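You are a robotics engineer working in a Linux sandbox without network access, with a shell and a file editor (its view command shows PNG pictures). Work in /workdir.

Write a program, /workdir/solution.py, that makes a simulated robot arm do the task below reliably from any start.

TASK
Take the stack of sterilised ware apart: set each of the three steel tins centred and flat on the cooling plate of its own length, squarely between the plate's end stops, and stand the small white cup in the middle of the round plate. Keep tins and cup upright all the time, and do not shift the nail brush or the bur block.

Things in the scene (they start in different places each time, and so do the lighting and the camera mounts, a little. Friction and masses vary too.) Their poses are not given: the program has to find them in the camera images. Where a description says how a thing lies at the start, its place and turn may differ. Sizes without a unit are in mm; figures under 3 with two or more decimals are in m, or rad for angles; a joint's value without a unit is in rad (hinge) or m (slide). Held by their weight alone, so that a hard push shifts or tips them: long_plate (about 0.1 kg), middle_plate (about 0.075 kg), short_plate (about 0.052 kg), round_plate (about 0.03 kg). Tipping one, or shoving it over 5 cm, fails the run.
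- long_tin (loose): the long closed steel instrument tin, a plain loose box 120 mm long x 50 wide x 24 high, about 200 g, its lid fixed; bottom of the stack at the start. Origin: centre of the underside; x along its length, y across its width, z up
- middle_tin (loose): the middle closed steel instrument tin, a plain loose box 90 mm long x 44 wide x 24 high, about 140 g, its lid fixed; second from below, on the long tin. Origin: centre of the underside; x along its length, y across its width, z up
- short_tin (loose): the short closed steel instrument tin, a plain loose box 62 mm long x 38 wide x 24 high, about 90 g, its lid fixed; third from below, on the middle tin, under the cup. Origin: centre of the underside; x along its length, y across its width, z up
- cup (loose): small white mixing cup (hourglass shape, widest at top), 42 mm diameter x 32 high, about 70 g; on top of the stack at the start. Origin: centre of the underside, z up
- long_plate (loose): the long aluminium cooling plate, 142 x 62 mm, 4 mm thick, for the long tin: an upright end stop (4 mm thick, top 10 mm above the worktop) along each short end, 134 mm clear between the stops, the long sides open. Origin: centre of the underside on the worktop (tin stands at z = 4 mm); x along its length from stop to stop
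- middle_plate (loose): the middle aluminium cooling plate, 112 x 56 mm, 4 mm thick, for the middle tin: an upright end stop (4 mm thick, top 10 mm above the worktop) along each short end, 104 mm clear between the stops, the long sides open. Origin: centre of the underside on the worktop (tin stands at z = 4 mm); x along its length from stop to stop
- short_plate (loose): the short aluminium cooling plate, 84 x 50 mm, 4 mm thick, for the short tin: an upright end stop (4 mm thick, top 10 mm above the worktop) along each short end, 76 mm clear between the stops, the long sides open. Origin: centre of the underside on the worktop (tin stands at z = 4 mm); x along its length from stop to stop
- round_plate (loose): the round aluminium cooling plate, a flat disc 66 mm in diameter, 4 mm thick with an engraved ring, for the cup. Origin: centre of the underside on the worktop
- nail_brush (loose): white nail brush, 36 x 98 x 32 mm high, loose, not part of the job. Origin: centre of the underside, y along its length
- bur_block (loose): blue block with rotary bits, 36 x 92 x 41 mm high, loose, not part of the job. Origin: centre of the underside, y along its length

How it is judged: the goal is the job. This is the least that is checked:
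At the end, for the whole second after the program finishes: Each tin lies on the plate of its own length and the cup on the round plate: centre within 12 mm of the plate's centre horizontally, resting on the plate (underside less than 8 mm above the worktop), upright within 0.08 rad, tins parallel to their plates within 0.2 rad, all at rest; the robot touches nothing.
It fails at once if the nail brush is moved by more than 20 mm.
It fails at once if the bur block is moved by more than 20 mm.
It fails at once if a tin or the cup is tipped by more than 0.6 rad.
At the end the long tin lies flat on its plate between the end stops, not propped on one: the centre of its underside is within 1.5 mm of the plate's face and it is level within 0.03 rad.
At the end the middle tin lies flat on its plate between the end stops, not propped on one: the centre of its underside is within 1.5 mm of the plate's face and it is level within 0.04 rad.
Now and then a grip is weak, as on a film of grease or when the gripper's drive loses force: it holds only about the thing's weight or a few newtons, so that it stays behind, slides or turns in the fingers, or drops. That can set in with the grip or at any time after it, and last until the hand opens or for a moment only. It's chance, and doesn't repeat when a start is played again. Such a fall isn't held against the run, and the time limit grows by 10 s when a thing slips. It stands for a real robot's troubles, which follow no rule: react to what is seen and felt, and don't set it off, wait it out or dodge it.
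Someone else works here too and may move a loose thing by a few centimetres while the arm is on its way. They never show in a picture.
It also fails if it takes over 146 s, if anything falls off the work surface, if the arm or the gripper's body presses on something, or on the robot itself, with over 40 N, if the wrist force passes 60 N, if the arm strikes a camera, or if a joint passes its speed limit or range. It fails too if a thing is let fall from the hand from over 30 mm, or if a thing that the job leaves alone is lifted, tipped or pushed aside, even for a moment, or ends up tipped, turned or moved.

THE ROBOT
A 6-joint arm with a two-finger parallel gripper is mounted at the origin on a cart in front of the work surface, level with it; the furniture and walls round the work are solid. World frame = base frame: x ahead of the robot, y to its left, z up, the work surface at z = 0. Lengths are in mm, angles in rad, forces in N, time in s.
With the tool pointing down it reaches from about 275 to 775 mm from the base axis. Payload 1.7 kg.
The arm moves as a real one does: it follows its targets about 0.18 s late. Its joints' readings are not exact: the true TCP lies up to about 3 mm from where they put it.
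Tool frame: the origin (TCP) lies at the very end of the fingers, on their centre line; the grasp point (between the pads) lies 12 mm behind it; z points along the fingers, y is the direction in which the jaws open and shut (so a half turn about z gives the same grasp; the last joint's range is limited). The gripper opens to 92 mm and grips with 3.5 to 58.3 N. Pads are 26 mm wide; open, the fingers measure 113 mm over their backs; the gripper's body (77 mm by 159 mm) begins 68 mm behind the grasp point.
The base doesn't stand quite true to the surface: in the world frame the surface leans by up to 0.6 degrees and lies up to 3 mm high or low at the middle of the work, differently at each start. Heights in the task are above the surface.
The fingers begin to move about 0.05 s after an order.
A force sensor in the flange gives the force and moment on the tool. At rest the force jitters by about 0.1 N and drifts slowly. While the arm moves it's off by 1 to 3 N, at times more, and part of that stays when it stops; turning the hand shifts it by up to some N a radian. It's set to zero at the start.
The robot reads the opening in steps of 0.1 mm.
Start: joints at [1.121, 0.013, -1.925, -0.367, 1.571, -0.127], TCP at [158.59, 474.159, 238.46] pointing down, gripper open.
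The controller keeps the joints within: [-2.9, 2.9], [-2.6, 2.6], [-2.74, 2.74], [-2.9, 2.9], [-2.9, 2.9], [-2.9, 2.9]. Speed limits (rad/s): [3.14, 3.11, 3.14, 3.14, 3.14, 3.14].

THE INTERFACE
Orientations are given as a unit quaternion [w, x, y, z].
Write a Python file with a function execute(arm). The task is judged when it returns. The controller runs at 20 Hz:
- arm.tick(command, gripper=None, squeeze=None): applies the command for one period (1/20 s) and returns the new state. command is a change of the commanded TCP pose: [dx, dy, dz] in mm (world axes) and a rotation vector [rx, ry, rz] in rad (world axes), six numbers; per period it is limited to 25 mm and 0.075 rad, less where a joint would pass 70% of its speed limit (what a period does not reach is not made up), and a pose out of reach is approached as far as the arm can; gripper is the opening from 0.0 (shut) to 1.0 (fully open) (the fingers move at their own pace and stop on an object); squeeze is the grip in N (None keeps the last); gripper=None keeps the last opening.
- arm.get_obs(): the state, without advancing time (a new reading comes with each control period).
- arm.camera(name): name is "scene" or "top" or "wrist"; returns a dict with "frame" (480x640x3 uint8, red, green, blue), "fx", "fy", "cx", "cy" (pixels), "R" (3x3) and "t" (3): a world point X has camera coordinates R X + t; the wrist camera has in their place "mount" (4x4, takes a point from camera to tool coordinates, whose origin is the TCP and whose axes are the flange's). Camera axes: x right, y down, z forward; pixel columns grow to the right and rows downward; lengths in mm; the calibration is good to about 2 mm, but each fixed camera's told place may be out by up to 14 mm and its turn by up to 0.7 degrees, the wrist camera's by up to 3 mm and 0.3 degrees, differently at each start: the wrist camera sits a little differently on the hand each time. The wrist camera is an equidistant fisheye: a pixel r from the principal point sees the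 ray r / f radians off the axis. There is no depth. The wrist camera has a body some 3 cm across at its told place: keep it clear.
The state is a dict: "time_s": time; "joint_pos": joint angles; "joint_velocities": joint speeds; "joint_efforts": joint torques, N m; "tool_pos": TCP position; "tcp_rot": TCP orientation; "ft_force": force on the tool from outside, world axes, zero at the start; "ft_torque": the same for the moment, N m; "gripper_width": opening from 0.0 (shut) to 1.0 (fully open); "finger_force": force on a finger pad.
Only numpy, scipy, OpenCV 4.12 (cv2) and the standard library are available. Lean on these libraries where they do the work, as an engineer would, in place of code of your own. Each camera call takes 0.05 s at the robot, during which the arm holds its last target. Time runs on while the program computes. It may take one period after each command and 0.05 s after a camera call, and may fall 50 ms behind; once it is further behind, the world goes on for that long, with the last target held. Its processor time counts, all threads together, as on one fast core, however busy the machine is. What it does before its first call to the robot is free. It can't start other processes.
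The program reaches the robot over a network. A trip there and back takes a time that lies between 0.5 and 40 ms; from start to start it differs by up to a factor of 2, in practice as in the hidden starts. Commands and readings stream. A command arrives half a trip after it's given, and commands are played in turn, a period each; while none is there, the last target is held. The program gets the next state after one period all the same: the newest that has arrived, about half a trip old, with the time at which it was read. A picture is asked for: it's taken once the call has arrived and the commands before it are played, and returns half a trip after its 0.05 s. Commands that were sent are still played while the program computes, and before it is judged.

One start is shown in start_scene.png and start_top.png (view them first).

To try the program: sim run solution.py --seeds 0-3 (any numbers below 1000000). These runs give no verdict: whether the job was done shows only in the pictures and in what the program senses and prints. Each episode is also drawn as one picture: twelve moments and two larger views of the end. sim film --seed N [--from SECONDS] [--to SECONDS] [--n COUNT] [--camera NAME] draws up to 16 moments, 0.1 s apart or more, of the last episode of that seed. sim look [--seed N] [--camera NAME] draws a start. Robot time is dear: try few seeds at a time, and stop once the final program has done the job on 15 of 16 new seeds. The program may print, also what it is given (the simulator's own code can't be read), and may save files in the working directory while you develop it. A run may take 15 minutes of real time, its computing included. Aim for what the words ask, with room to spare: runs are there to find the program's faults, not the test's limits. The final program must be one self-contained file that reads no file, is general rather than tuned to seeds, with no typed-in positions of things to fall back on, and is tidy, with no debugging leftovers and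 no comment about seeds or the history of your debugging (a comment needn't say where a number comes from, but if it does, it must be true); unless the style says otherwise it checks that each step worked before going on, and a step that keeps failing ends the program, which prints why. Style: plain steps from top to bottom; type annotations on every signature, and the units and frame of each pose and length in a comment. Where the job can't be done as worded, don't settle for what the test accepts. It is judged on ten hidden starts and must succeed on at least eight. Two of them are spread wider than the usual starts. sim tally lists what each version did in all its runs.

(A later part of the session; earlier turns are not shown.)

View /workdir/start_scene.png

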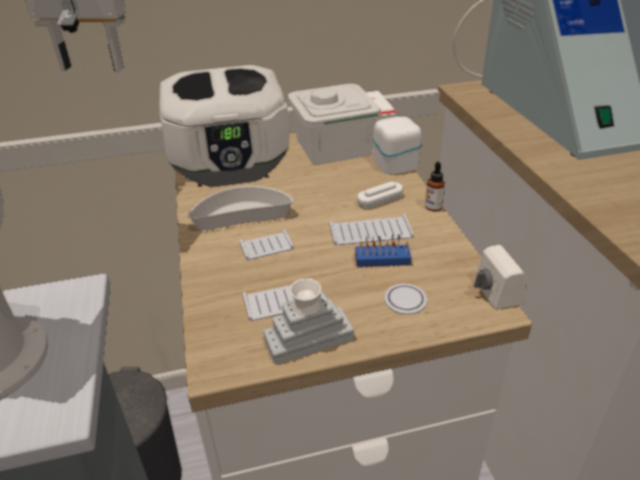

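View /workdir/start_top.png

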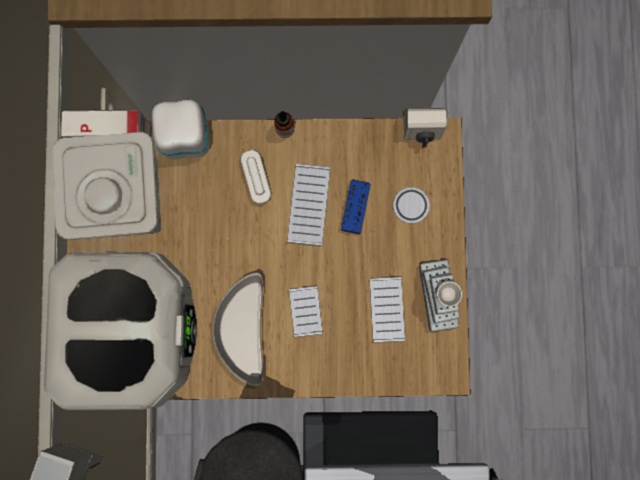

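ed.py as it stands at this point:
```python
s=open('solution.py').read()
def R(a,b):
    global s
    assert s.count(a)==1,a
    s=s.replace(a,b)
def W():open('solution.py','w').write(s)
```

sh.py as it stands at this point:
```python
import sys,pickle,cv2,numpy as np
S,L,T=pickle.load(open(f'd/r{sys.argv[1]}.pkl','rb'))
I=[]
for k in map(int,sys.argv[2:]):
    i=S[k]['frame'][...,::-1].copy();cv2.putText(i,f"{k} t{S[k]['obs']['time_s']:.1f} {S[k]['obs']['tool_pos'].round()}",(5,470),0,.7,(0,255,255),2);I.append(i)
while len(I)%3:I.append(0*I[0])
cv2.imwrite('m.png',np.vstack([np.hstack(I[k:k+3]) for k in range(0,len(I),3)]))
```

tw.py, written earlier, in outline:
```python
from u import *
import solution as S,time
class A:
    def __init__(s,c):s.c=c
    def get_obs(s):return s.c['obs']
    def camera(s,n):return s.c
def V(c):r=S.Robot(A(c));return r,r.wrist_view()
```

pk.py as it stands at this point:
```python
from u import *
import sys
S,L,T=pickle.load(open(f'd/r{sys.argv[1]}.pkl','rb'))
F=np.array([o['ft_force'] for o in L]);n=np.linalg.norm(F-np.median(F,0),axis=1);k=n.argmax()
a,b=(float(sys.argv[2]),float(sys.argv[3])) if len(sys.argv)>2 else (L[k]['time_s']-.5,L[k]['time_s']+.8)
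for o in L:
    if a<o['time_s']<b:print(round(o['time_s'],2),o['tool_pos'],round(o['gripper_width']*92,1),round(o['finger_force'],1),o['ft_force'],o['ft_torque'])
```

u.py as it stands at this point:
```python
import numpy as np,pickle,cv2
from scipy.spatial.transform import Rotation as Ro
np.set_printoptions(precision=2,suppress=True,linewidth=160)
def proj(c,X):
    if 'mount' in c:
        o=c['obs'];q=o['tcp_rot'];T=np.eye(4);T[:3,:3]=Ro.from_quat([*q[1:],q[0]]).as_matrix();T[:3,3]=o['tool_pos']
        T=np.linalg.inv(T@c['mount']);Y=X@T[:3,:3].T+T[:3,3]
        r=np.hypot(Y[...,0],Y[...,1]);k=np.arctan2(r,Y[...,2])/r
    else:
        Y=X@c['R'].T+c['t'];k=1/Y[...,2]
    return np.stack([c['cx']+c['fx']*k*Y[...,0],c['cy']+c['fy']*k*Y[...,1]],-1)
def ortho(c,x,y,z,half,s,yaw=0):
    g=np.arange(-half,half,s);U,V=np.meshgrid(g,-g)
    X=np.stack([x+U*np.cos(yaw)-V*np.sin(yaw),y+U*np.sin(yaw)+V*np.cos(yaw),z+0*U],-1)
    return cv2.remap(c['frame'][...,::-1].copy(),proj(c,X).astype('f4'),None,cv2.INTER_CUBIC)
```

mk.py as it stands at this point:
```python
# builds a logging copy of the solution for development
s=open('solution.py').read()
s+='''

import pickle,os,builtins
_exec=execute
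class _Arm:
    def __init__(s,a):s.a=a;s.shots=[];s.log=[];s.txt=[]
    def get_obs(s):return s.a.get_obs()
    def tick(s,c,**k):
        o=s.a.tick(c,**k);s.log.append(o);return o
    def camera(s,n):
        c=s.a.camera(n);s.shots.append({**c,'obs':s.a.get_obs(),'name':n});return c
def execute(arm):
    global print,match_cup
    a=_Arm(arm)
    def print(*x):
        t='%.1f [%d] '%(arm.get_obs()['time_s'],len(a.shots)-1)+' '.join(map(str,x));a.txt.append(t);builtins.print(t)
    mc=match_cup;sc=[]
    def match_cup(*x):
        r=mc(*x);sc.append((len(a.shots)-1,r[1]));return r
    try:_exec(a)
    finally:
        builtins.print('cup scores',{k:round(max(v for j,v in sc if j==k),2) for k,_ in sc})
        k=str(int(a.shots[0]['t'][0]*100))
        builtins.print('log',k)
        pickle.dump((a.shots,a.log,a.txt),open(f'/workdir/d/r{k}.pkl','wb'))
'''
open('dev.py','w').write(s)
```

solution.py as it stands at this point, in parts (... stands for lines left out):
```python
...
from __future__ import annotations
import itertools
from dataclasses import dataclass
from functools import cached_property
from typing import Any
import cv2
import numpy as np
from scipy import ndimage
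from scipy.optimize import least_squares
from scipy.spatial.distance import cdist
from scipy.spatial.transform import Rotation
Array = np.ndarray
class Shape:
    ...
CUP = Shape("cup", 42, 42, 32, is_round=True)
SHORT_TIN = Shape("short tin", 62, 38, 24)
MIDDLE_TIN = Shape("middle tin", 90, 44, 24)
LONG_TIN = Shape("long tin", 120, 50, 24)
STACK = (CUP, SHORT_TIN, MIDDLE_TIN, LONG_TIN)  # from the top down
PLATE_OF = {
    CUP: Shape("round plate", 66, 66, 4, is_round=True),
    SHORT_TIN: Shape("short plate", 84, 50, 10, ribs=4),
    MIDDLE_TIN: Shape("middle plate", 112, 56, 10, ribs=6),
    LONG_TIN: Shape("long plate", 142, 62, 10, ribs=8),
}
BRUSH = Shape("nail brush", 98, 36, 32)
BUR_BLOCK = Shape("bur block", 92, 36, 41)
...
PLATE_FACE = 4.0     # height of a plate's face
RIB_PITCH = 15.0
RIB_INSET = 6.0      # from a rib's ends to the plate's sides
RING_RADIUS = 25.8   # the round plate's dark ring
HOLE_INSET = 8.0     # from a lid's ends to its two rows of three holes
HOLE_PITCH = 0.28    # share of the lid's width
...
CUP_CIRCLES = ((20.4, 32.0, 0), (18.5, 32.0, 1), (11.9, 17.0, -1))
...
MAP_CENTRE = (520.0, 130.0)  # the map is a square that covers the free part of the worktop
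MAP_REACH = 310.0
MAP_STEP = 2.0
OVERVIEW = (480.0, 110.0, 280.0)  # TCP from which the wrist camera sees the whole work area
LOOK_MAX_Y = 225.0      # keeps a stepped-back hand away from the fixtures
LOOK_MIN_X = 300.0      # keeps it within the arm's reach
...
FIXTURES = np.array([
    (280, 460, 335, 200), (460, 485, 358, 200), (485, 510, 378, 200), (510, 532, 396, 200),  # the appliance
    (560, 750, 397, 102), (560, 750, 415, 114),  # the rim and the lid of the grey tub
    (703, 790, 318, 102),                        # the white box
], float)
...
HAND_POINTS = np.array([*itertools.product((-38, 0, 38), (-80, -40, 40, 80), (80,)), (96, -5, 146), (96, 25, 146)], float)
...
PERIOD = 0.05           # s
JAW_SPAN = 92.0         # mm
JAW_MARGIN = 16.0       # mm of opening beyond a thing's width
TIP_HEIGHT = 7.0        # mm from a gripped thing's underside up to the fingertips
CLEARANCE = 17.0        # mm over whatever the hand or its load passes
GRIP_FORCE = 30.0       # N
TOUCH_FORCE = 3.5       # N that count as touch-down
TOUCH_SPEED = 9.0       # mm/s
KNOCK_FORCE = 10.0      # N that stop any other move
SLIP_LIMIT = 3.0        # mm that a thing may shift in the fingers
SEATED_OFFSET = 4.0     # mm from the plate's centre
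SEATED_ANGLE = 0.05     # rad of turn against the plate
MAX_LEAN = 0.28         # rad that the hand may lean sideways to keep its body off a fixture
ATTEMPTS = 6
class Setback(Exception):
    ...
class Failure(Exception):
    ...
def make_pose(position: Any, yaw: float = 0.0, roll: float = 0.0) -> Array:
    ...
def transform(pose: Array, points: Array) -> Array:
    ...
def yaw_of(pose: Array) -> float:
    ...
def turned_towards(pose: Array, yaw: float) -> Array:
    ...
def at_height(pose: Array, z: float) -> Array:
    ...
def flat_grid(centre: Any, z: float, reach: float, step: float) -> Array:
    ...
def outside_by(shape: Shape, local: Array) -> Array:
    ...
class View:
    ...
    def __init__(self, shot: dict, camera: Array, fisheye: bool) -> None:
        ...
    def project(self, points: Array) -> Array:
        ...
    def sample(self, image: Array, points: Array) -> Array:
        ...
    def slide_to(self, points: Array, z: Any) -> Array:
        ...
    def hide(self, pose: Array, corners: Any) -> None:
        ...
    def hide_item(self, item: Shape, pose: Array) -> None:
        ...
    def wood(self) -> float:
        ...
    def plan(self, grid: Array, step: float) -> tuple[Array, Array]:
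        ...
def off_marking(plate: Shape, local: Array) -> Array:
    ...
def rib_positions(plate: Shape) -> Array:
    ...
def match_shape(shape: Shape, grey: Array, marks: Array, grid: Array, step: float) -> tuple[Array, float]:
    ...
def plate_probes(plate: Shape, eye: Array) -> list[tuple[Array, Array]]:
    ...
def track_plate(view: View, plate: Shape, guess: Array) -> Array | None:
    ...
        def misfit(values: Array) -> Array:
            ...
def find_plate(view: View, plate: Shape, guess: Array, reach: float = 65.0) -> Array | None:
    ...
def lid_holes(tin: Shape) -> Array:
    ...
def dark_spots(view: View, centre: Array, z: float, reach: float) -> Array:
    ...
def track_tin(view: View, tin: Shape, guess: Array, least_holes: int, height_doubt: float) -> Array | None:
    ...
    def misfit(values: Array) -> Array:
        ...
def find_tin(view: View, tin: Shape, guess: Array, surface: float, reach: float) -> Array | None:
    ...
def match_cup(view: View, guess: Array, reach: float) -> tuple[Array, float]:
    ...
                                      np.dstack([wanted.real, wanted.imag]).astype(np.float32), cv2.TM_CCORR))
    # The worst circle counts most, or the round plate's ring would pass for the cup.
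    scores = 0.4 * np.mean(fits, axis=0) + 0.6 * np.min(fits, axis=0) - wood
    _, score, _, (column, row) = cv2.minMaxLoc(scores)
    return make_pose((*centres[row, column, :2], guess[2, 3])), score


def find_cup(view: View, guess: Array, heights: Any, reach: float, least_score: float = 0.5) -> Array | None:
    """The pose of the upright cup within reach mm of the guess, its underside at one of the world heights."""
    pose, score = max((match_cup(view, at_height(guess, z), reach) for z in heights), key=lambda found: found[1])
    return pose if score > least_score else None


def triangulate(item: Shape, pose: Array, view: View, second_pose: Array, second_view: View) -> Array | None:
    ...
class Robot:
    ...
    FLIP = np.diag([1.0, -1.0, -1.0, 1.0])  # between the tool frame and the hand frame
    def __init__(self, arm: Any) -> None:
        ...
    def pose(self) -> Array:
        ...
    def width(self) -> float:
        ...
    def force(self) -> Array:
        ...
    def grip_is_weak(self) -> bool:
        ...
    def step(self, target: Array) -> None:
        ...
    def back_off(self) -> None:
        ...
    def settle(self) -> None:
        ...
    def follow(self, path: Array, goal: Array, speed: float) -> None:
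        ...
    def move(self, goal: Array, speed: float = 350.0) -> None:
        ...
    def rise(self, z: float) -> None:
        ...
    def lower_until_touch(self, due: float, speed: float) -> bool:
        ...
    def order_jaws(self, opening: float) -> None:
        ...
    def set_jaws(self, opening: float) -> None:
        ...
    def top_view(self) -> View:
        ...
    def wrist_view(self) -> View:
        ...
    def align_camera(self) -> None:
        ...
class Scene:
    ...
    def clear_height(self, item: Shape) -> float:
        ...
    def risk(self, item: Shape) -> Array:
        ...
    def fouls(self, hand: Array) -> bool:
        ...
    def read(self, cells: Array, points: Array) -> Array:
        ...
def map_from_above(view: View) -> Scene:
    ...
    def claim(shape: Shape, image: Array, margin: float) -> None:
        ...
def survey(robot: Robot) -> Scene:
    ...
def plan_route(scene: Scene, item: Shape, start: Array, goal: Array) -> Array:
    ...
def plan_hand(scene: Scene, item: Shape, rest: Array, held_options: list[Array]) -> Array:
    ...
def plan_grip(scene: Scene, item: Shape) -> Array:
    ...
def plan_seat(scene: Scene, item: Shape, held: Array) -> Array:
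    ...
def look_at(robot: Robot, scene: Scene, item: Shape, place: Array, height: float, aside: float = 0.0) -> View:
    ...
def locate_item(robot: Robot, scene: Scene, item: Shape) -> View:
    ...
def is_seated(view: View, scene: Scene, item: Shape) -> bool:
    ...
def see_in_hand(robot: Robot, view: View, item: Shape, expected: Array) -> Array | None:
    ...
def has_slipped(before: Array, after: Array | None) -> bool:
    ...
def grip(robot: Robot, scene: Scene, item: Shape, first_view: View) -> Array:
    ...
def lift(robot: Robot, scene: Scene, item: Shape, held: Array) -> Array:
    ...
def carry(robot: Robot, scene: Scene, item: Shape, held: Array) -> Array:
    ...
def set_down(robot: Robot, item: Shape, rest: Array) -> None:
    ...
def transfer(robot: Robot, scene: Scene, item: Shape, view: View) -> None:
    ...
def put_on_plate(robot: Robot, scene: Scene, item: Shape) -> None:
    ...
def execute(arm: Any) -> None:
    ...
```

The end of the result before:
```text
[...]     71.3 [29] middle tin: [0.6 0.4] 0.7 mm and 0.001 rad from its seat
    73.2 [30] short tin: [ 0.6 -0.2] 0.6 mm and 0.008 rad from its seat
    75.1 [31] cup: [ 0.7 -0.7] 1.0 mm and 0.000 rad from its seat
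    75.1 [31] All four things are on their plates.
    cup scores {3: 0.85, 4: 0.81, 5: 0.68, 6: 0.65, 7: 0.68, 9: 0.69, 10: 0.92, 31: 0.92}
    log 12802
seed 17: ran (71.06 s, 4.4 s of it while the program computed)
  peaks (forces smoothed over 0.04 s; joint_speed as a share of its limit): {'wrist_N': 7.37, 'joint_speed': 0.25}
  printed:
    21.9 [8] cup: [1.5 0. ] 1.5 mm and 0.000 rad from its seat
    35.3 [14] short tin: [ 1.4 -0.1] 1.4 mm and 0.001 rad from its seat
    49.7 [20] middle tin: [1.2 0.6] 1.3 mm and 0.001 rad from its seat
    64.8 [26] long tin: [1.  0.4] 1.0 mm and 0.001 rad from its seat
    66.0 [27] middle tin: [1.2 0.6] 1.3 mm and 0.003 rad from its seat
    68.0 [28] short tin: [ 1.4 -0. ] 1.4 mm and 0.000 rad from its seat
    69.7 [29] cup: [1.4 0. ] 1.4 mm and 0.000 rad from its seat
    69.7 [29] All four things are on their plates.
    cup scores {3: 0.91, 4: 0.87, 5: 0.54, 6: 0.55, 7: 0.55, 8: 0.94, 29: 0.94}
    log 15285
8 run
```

```bash
cd /workdir; python3 - <<'E'
from ed import *
R("least_score: float = 0.5","least_score: float = 0.6")
W()
E
python3 sh.py 15368 21 22 24; cp m.png m1.png;  python3 sh.py 12150 24 25 26; python3 -c "
import cv2,numpy as np
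cv2.imwrite('m.png',np.vstack([cv2.imread(f) for f in ('m1.png','m.png')]))
from tw import *
Sh=pickle.load(open('d/r15368.pkl','rb'))[0]
for a,b in ((21,22),(23,24)):
  r,v=V(Sh[a]);p=S.find_tin(v,S.LONG_TIN,S.at_height(r.pose()@S.make_pose((70,10,0)),0),0,60);print(f(p))
  v2=V(Sh[b])[1];q=S.track_tin(v2,S.LONG_TIN,p,5,4);print(f(q),S.transform(np.linalg.inv(p),S.dark_spots(v2,p[:2,3],p[2,3]+24,80)))
"
cat > mkf.py <<'E'
s=open('dev.py').read()
s=s.replace("        o=s.a.tick(c,**k);s.log.append(o);return o","""        if s.log and s.log[-1]['finger_force']>20:s.d=getattr(s,'d',0)+np.hypot(c[0],c[1])
        else:s.d=0
        if not hasattr(s,'rng'):s.rng=np.random.default_rng();s.lim=s.rng.uniform(15,160);s.done=set();s.n=0
        w=round(s.log[-1]['gripper_width']*92) if s.log else 0
        key={39:0,40:0,38:1,44:2,50:3}.get(w,-1)
        if s.d>s.lim and key not in s.done:
            s.done.add(key);s.n=5;s.w=w;s.lim=s.rng.uniform(15,160);builtins.print('INJECT',key,s.log[-1]['time_s'],s.log[-1]['tool_pos'].round())
        if s.n:
            s.n-=1;k={'gripper':(s.w+5)/92 if s.n else 0}
        o=s.a.tick(c,**k);s.log.append(o);return o""")
open('devf.py','w').write(s)
E
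python3 mk.py; python3 mkf.py; sim run devf.py --seeds 20-23
```

View /workdir/m.png

```text
[524.35  95.41   0.99 257.57]
None [[-50.41 -13.3   24.  ]
 [ 52.77  14.48  24.  ]
 [ 52.81   0.61  24.  ]
 [ 52.75 -13.49  24.  ]]
[524.25  95.23   1.1  -56.57]
[522.34  95.93  -0.68 -56.7 ] [[ 50.08  -0.31  24.  ]
 [ 50.45  13.43  24.  ]
 [-52.76 -14.22  24.  ]
 [-52.78  -0.2   24.  ]
 [-52.78  13.65  24.  ]]
seed 20: ran (30.32 s, 5.86 s of it while the program computed)
  peaks (forces smoothed over 0.04 s; joint_speed as a share of its limit): {'wrist_N': 6.37, 'joint_speed': 0.25}; upsets: ['round_plate was moved 26 mm at 4.5 s']
  printed:
    15.3 [6] cup: the grip has weakened
    INJECT 0 22.7417 [438. 111. 100.]
    23.1 [10] cup: it slipped out of the fingers
    29.0 [13] Stopped: the cup is not to be seen standing upright.
    cup scores {3: 0.78, 4: 0.78, 5: 0.55, 6: 0.55, 7: 0.79, 8: 0.79, 9: 0.51, 10: 0.48, 11: 0.22, 12: 0.31, 13: 0.36}
    log 11018
seed 21: ran (30.38 s, 6.03 s of it while the program computed)
  peaks (forces smoothed over 0.04 s; joint_speed as a share of its limit): {'wrist_N': 11.24, 'joint_speed': 0.25}
  printed:
    15.1 [6] cup: it slid in the fingers
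    INJECT 0 22.6583 [562. 236. 100.]
    23.1 [10] cup: it slipped out of the fingers
    29.1 [13] Stopped: the cup is not to be seen standing upright.
    cup scores {3: 0.93, 4: 0.7, 5: 0.65, 6: 0.52, 7: 0.96, 8: 0.7, 9: 0.66, 10: 0.65, 11: 0.19, 12: 0.47, 13: 0.3}
    log 11793
seed 22: ran (113.62 s, 4.78 s of it while the program computed)
  peaks (forces smoothed over 0.04 s; joint_speed as a share of its limit): {'wrist_N': 44.44, 'joint_speed': 0.45}
  printed:
    14.9 [6] cup: it slid in the fingers
    INJECT 0 22.0167 [475.  19.  96.]
    22.4 [10] cup: it slipped out of the fingers
    34.3 [14] cup: the grip has weakened
    51.5 [20] cup: [1.5 0.1] 1.5 mm and 0.000 rad from its seat
    INJECT 1 57.775 [476. 100.  73.]
    58.2 [24] short tin: it slipped out of the fingers
    59.6 [25] short tin: [ 19.7 -52.6] 56.1 mm and 0.294 rad from its seat
    64.6 [27] short tin: the hand met something
    67.1 [28] short tin: [ 14.3 -55.4] 57.2 mm and 0.322 rad from its seat
    79.1 [33] short tin: [1.4 0.1] 1.4 mm and 0.003 rad from its seat
    INJECT 2 85.95 [458.   4.  66.]
    86.3 [37] middle tin: it slipped out of the fingers
    90.4 [39] middle tin: the hand met something
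    95.3 [41] middle tin: the hand met something
    100.2 [43] middle tin: the hand met something
    105.0 [45] middle tin: the hand met something
    109.9 [47] middle tin: the hand met something
    112.2 [48] Stopped: the middle tin could not be set on its plate: the hand met something.
    cup scores {3: 0.79, 4: 0.82, 5: 0.58, 6: 0.35, 7: 0.77, 8: 0.81, 9: 0.65, 10: 0.54, 11: 0.98, 12: 0.87, 13: 0.65, 14: 0.7, 15: 0.96, 16: 0.86, 17: 0.64, 18: 0.68, 19: 0.64, 20: 0.93}
    log 12609
seed 23: ran (102.85 s, 4.98 s of it while the program computed)
  peaks (forces smoothed over 0.04 s; joint_speed as a share of its limit): {'wrist_N': 9.93, 'joint_speed': 0.41}; upsets: ['round_plate was moved 27 mm at 8.5 s']
  printed:
    INJECT 0 12.6667 [653.  73. 106.]
    13.1 [6] cup: it slipped out of the fingers
    20.4 [11] round plate: it is not where it was seen
    31.6 [14] cup: [-2.7  0.4] 2.7 mm and 0.000 rad from its seat
    INJECT 1 38.225 [571.  81.  82.]
    38.6 [18] short tin: it slipped out of the fingers
    40.0 [19] short tin: [  2.2 -43.8] 43.9 mm and 0.077 rad from its seat
    51.6 [24] short tin: [1.  2.4] 2.6 mm and 0.008 rad from its seat
    INJECT 2 58.05 [535. -11.  73.]
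    58.5 [28] middle tin: it slipped out of the fingers
    INJECT -1 65.1417 [462. -32.  73.]
    65.5 [32] middle tin: it slipped out of the fingers
    67.0 [33] middle tin: [15.2  2.4] 15.4 mm and 0.153 rad from its seat
    78.8 [38] middle tin: [4.3 0.9] 4.4 mm and 0.001 rad from its seat
    90.0 [43] middle tin: [ 1.5 -0.5] 1.6 mm and 0.003 rad from its seat
    INJECT 3 97.0667 [589. 102.  74.]
    97.5 [47] long tin: it slipped out of the fingers
    101.5 [50] Stopped: the long tin is not to be seen standing upright.
    cup scores {3: 0.78, 4: 0.84, 5: 0.56, 6: 0.55, 7: 0.77, 8: 0.78, 9: 0.54, 10: 0.5, 11: 0.5, 13: 0.51, 14: 0.76}
    log 9431
seed 20 drawn, picture: /workdir/pics/film_30_20.png
seed 21 drawn, picture: /workdir/pics/film_30_21.png
seed 22 drawn, picture: /workdir/pics/film_30_22.png
seed 23 drawn, picture: /workdir/pics/film_30_23.png
4 run
```

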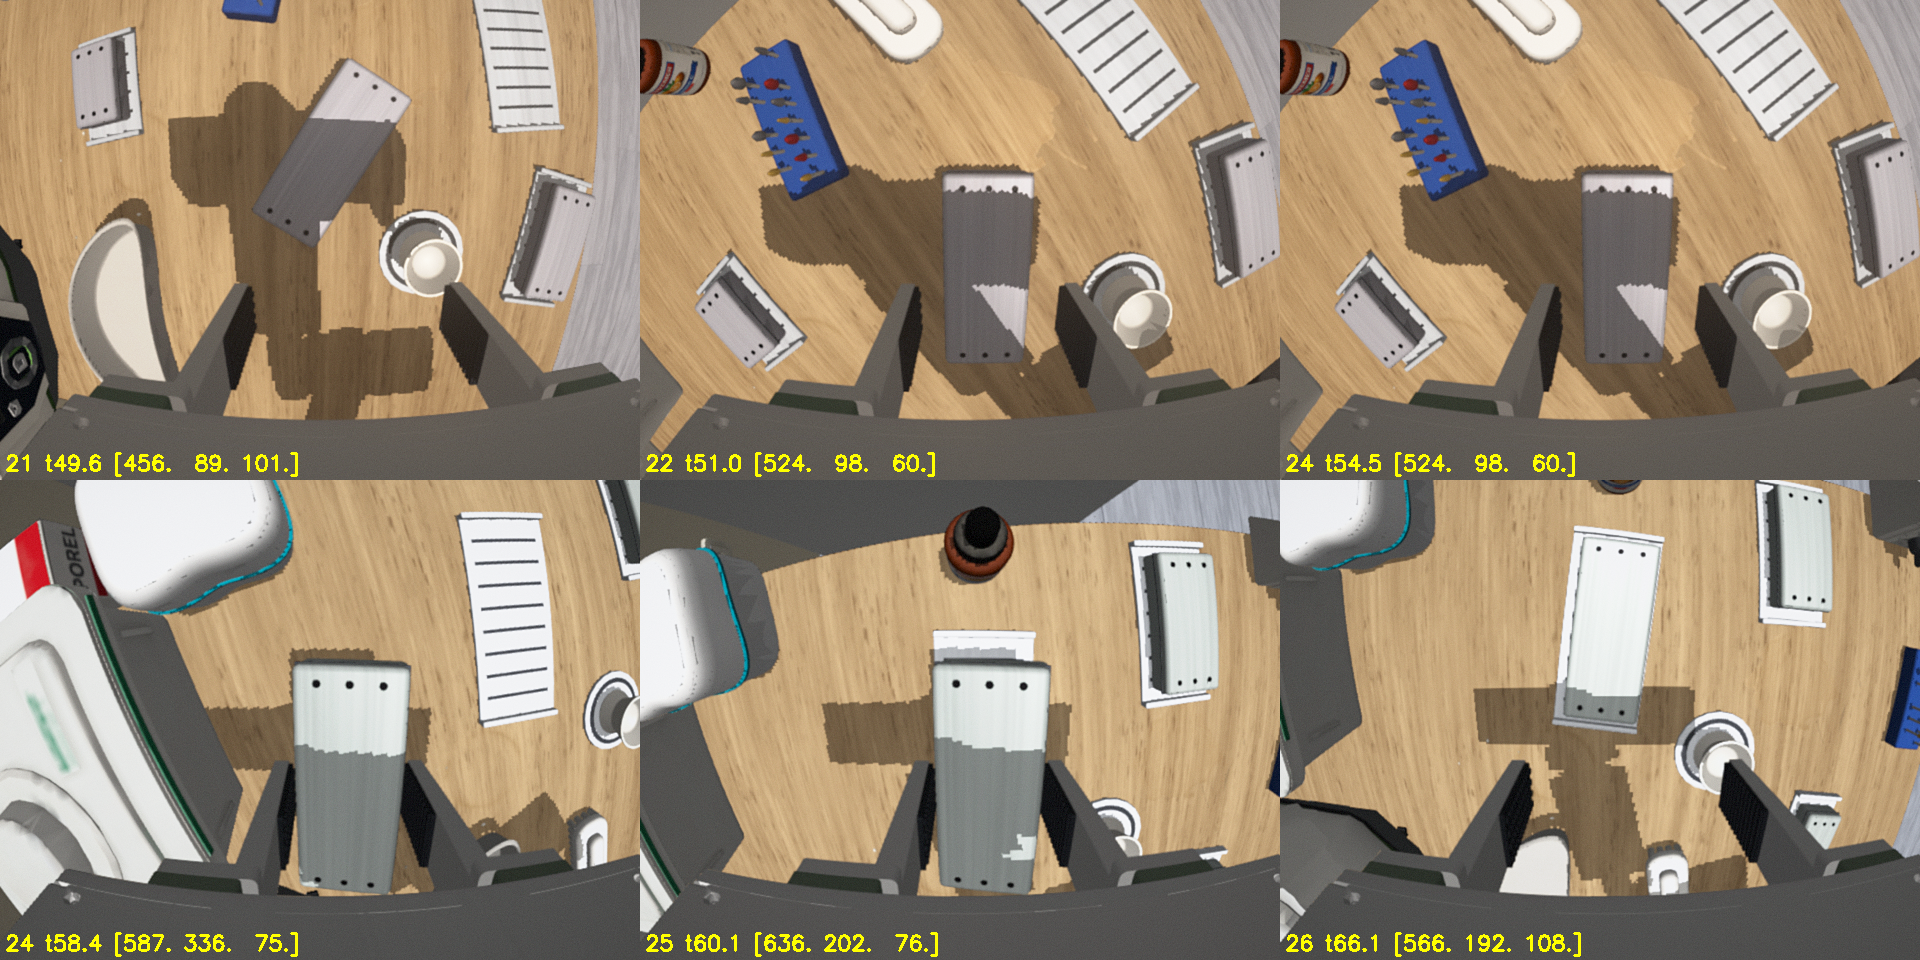

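```bash
cd /workdir; python3 sh.py 11018 10 11 12; cp m.png m1.png;  python3 sh.py 11793 10 11 12; cp m.png m2.png; python3 sh.py 12609 25 27 38; cp m.png m3.png;python3 sh.py 9431 47 48 49; python3 -c "
import cv2,numpy as np
cv2.imwrite('m.png',np.vstack([cv2.imread(f) for f in ('m1.png','m2.png','m3.png','m.png')]))"; python3 pk.py 12609;  python3 sh.py 12609 26 39 41 2>/dev/null >/dev/null; cp m.png m4.png; python3 sh.py 9431 47 48 49; python3 -c "
import cv2,numpy as np
cv2.imwrite('m.png',np.vstack([cv2.imread(f) for f in ('m1.png','m2.png','m3.png','m.png')]))"
```

View /workdir/m.png

View /workdir/m4.png

```text
99.45 [480.08 -24.96  50.72] 60.0 0.0 [-1.18  0.91 -0.44] [ 0.03 -0.01  0.05]
99.5 [480.23 -24.99  47.54] 60.0 0.0 [0.43 1.52 1.68] [ 0.05 -0.04  0.04]
99.55 [480.31 -25.01  43.89] 60.0 0.0 [0.31 2.65 0.12] [ 0.03 -0.02  0.04]
99.6 [480.32 -25.01  39.9 ] 60.0 0.0 [0.34 0.64 0.74] [ 0.02 -0.03  0.  ]
99.65 [480.25 -24.99  35.69] 60.0 0.0 [-0.38  1.42 -0.58] [ 0.02 -0.01  0.04]
99.7 [480.07 -24.96  31.38] 60.0 0.0 [ 0.23  1.13 -0.13] [ 0.03 -0.02  0.04]
99.75 [479.82 -24.92  27.1 ] 60.0 0.0 [-0.14  1.13  0.41] [ 0.02 -0.03  0.03]
99.8 [479.96 -25.    23.52] 60.0 20.0 [-11.69  -2.7   37.57] [0.62 1.95 0.37]
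99.85 [483.3  -25.41  23.52] 60.0 19.7 [-8.43  0.65 39.83] [1.28 1.37 0.38]
99.9 [485.37 -25.61  23.41] 60.0 23.1 [-7.25 -0.54 46.75] [1.46 1.12 0.37]
99.95 [485.44 -25.54  23.63] 60.0 12.7 [ 2.94  1.94 25.92] [ 1.05 -0.86 -0.03]
100.0 [484.14 -25.34  23.8 ] 60.0 5.5 [ 2.53  0.77 11.43] [ 0.39 -0.65 -0.1 ]
100.05 [482.66 -25.16  23.86] 60.0 2.2 [1.48 1.56 4.56] [ 0.21 -0.28 -0.02]
100.1 [481.53 -25.02  23.88] 60.0 1.1 [0.68 1.8  3.17] [ 0.14 -0.17  0.  ]
100.15 [480.81 -24.92  23.87] 60.0 1.3 [1.21 0.85 2.96] [ 0.13 -0.22 -0.03]
100.2 [480.29 -24.86  23.88] 60.0 0.8 [0.76 1.15 1.86] [ 0.13 -0.17 -0.  ]
100.25 [479.79 -24.8   23.91] 60.0 0.1 [0.6  1.24 0.58] [ 0.02 -0.06  0.01]
100.3 [479.31 -24.66  24.06] 60.0 0.0 [0.05 0.99 0.21] [-0.01 -0.02  0.01]
100.35 [479.03 -24.56  24.73] 60.0 0.0 [-0.1   1.11 -0.37] [ 0.01 -0.    0.02]
100.4 [478.95 -24.53  26.18] 60.0 0.0 [ 0.73  1.67 -0.54] [ 0.01 -0.01  0.03]
100.45 [479.05 -24.55  28.51] 60.0 0.0 [ 0.23  1.19 -0.19] [ 0.01 -0.01  0.03]
100.5 [479.25 -24.58  31.65] 60.0 0.0 [0.63 1.28 0.02] [ 0.04 -0.03  0.05]
100.55 [479.49 -24.62  35.42] 60.0 0.0 [0.03 1.1  1.  ] [ 0.02 -0.01  0.03]
100.6 [479.67 -24.66  39.51] 60.0 0.0 [ 0.44  1.07 -0.07] [ 0.01 -0.03  0.02]
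100.65 [479.78 -24.68  43.64] 60.0 0.0 [1.21 2.38 0.86] [ 0.03 -0.02  0.05]
```

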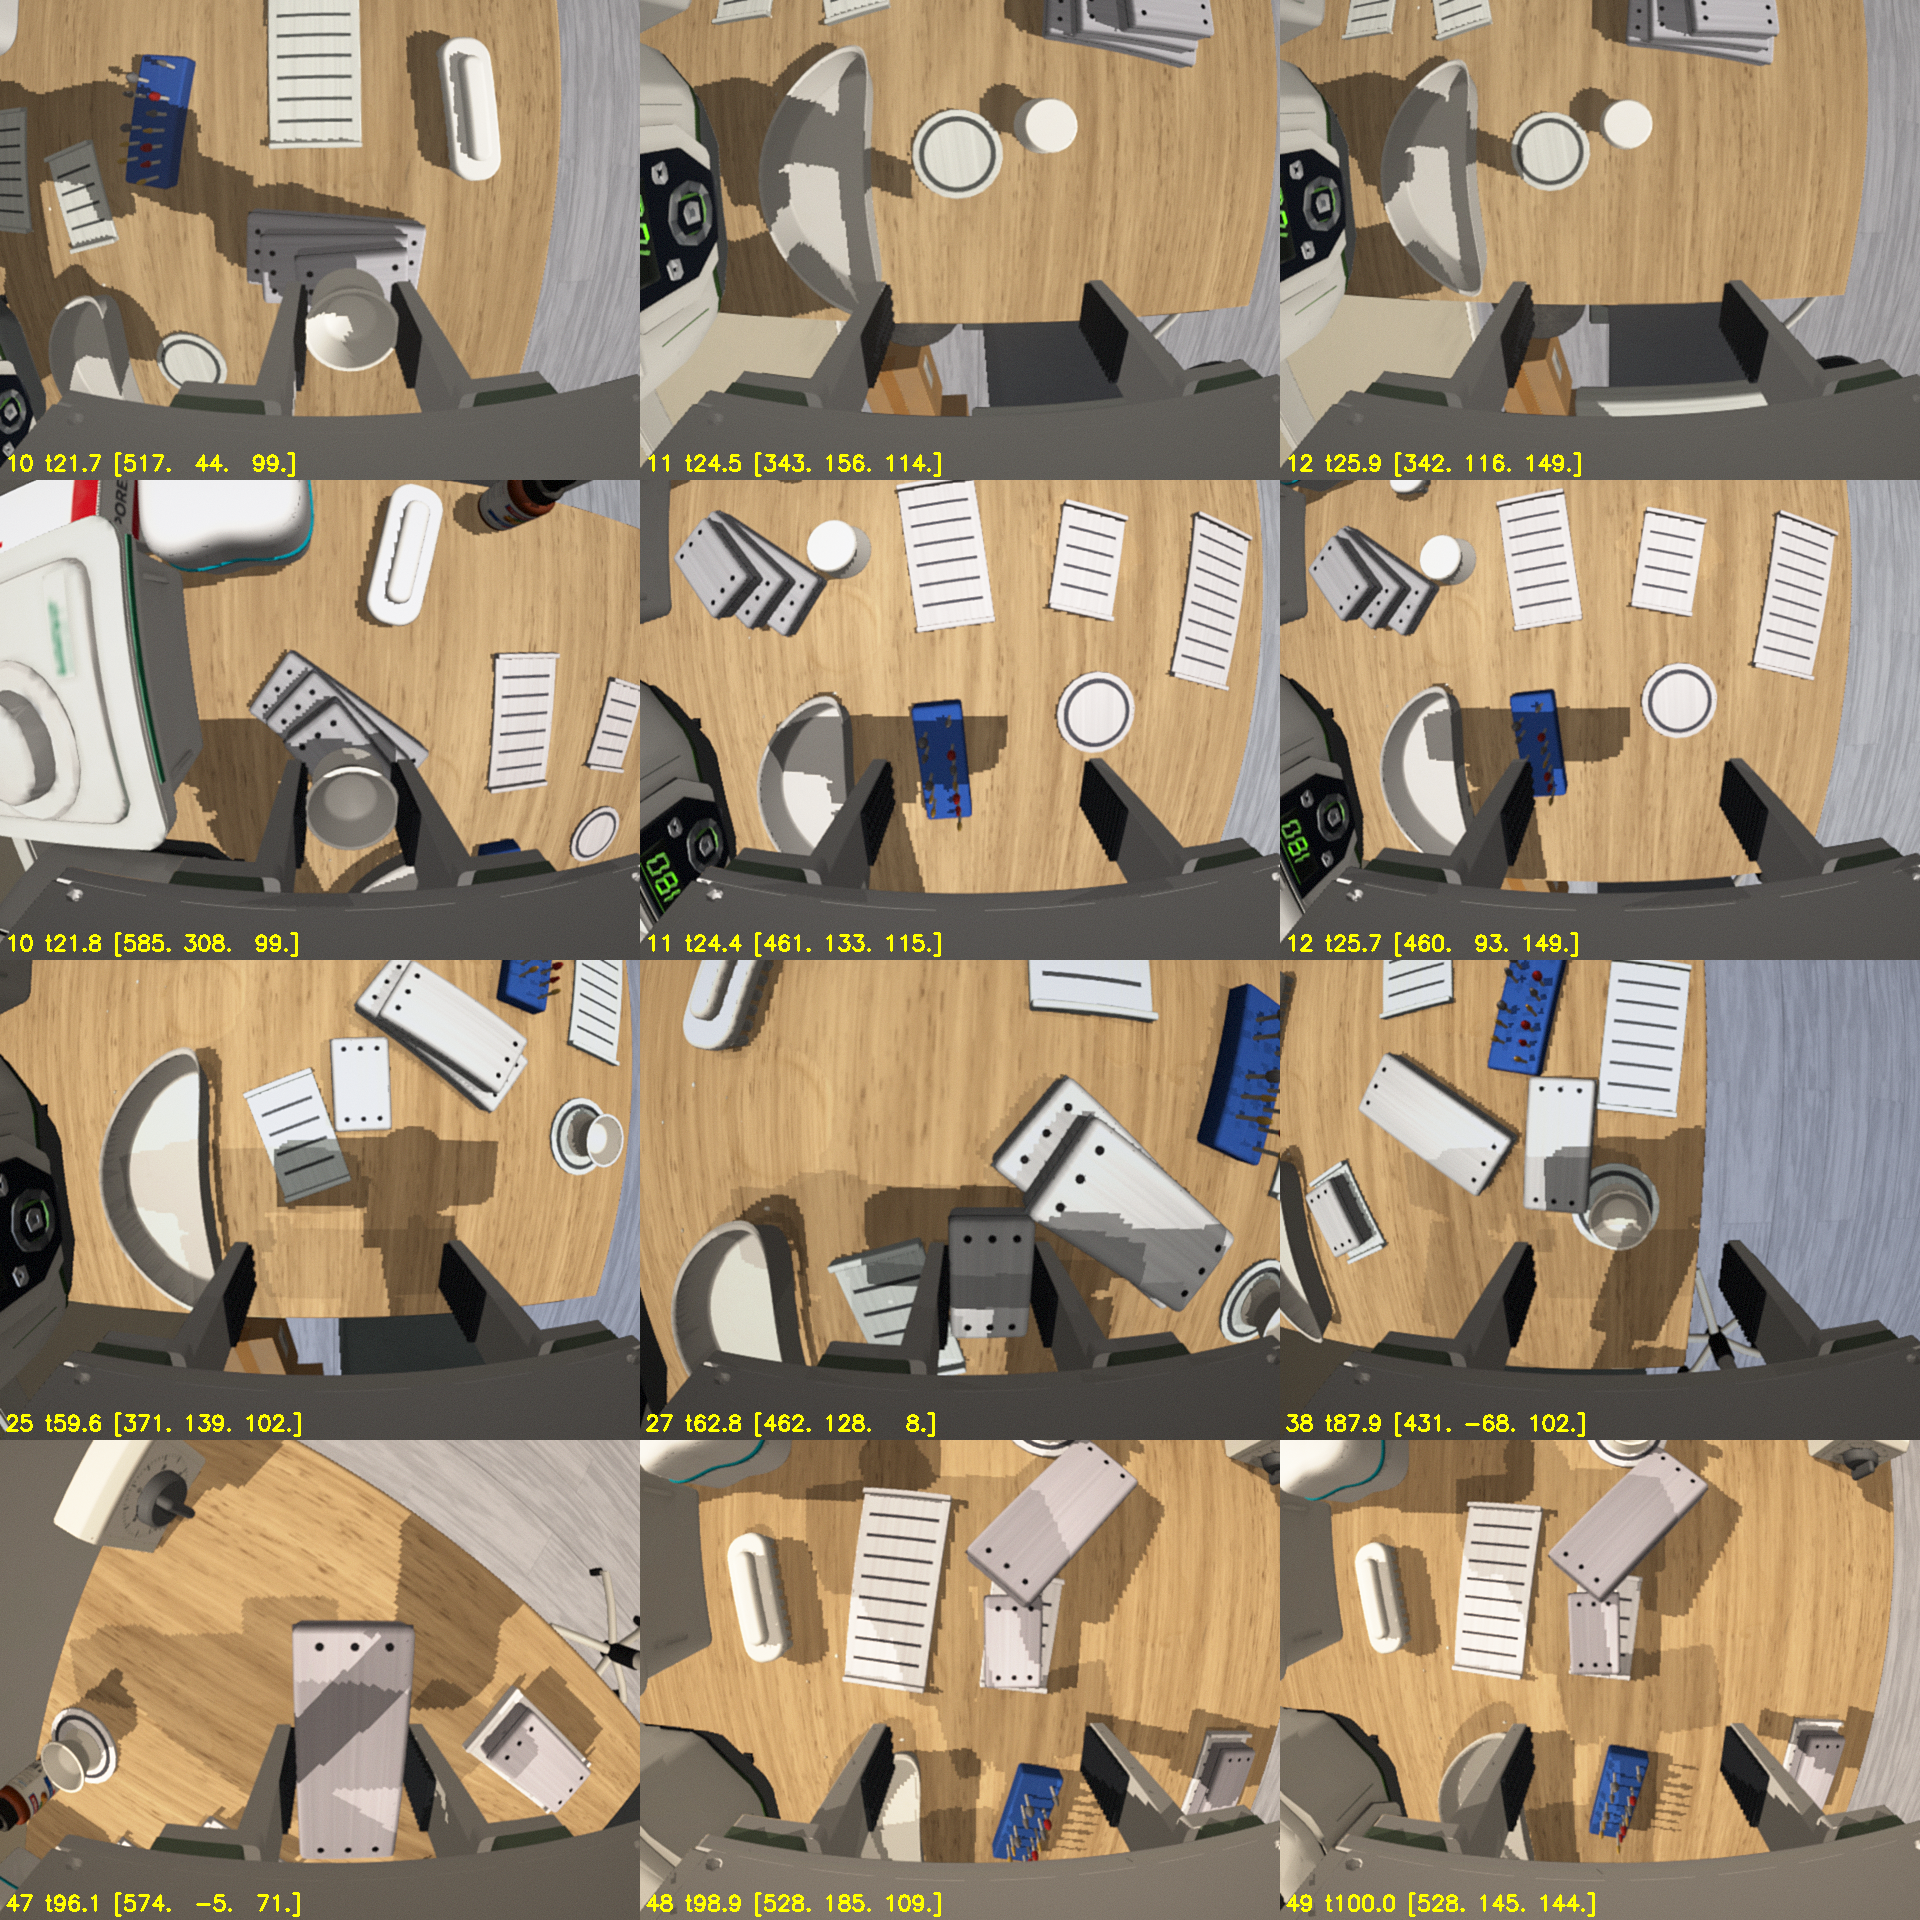

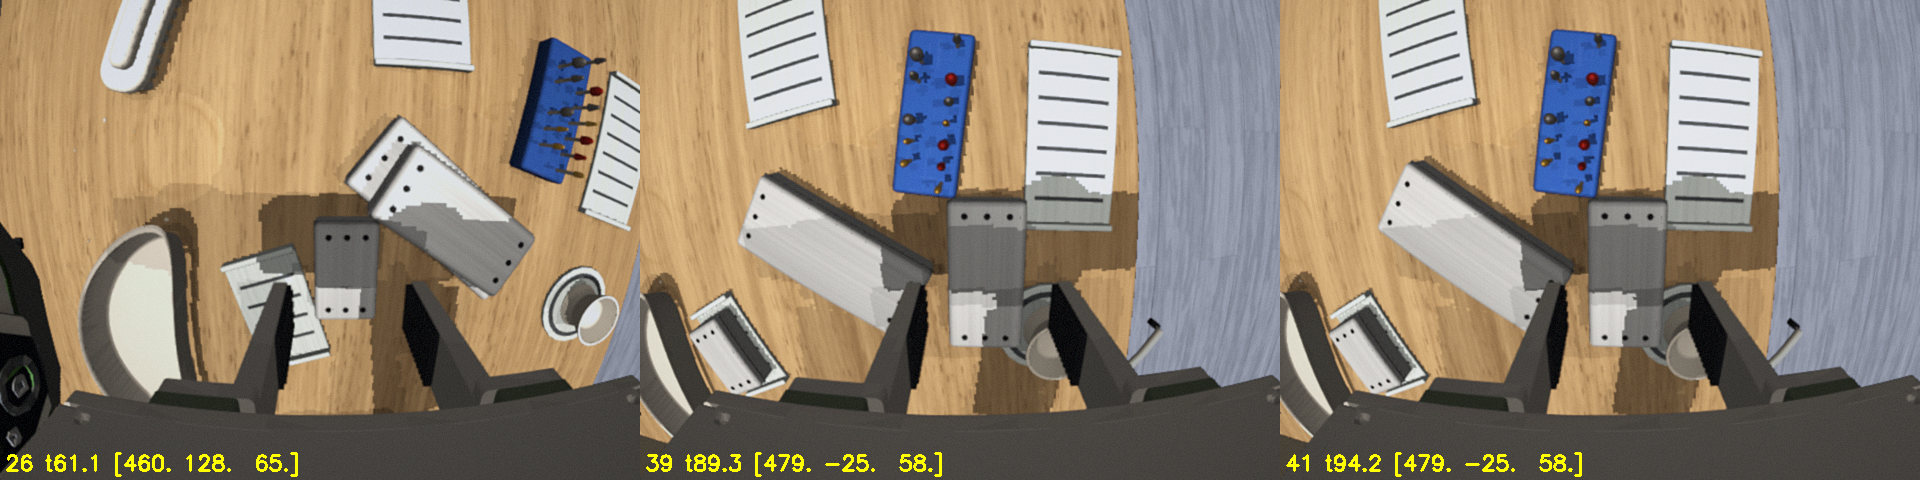

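```bash
cd /workdir; cat > wk.py <<'E'
from u import *
import glob
n=0
for fn in sorted(glob.glob('d/r*.pkl')):
    S,L,T=pickle.load(open(fn,'rb'))
    t=np.array([o['time_s'] for o in L]);F=np.array([o['finger_force'] for o in L]);W=np.array([o['gripper_width']*92 for o in L]);P=np.array([o['tool_pos'] for o in L])
    i=0
    while i<len(L):
        if W[i]>30 and (F[i]>2) and abs(W[min(i+1,len(L)-1)]-W[i])<.6 and W[i]<52:
            j=i
            while j<len(L) and abs(W[j]-W[i])<2:j+=1
            n+=1;w=np.flatnonzero(F[i+1:j-1]<20)+i+1
            if len(w):print(fn,round(t[i],1),'w',W[i].round(1),'held',round(t[j-1]-t[i],1),'weak',(t[w[[0,-1]]]-t[i]).round(2),F[w].round(1)[:12],'moved',(P[w[0]]-P[i]).round(),[x for x in T if t[i]<float(x.split()[0])<t[j-1]+1.5])
            i=j
        i+=1
print(n)
E
python3 wk.py; sim film --seed 20 --from 22.6 --to 23.7 --n 12
```

```text
d/r11018.pkl 10.7 w 39.7 held 4.3 weak [0.22 4.28] [14.1 12.4 12.2 12.1 12.1 12.1 12.1 12.1 12.1 12.1 12.1 12.1] moved [-0.  0. -0.] ['15.3 [6] cup: the grip has weakened']
d/r11793.pkl 10.8 w 39.7 held 4.0 weak [0.22 0.57] [7.1 2.6 2.3 2.3 2.3 2.3 2.3 2.3] moved [-0. -0. -0.] ['15.1 [6] cup: it slid in the fingers']
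d/r12150.pkl 10.9 w 39.8 held 8.2 weak [0.37 0.87] [9.1 7.6 7.5 7.5 7.4 7.4 7.4 7.4 7.4 7.4 7.4] moved [ 0. -0. -0.] []
d/r12609.pkl 10.5 w 39.6 held 4.1 weak [0.22 0.52] [5.4 3.  2.8 2.8 2.8 2.8 2.8] moved [-0. -0. -0.] ['14.9 [6] cup: it slid in the fingers']
d/r12609.pkl 27.5 w 39.3 held 6.5 weak [0.22 6.43] [8.4 7.5 7.4 7.3 7.3 7.3 7.3 7.3 7.3 7.3 7.3 7.3] moved [-0.  0. -0.] ['34.3 [14] cup: the grip has weakened']
d/r14304.pkl 10.8 w 39.2 held 3.4 weak [0.22 0.67] [3.5 2.5 2.4 2.3 2.4 2.4 2.4 2.3 2.3 2.3] moved [-0.  0. -0.] ['14.5 [6] cup: it slid in the fingers']
d/r15037.pkl 37.4 w 43.9 held 0.6 weak [0.22 0.52] [5.  4.5 4.4 4.4 4.4 4.4 4.4] moved [-0.  0. -0.] ['38.1 [19] middle tin: it slipped out of the fingers']
d/r9431.pkl 17.9 w 39.6 held 10.5 weak [0.41 0.41] [6.6] moved [0. 0. 0.] ['20.4 [11] round plate: it is not where it was seen']
98
picture: /workdir/pics/part_0_20.png
```

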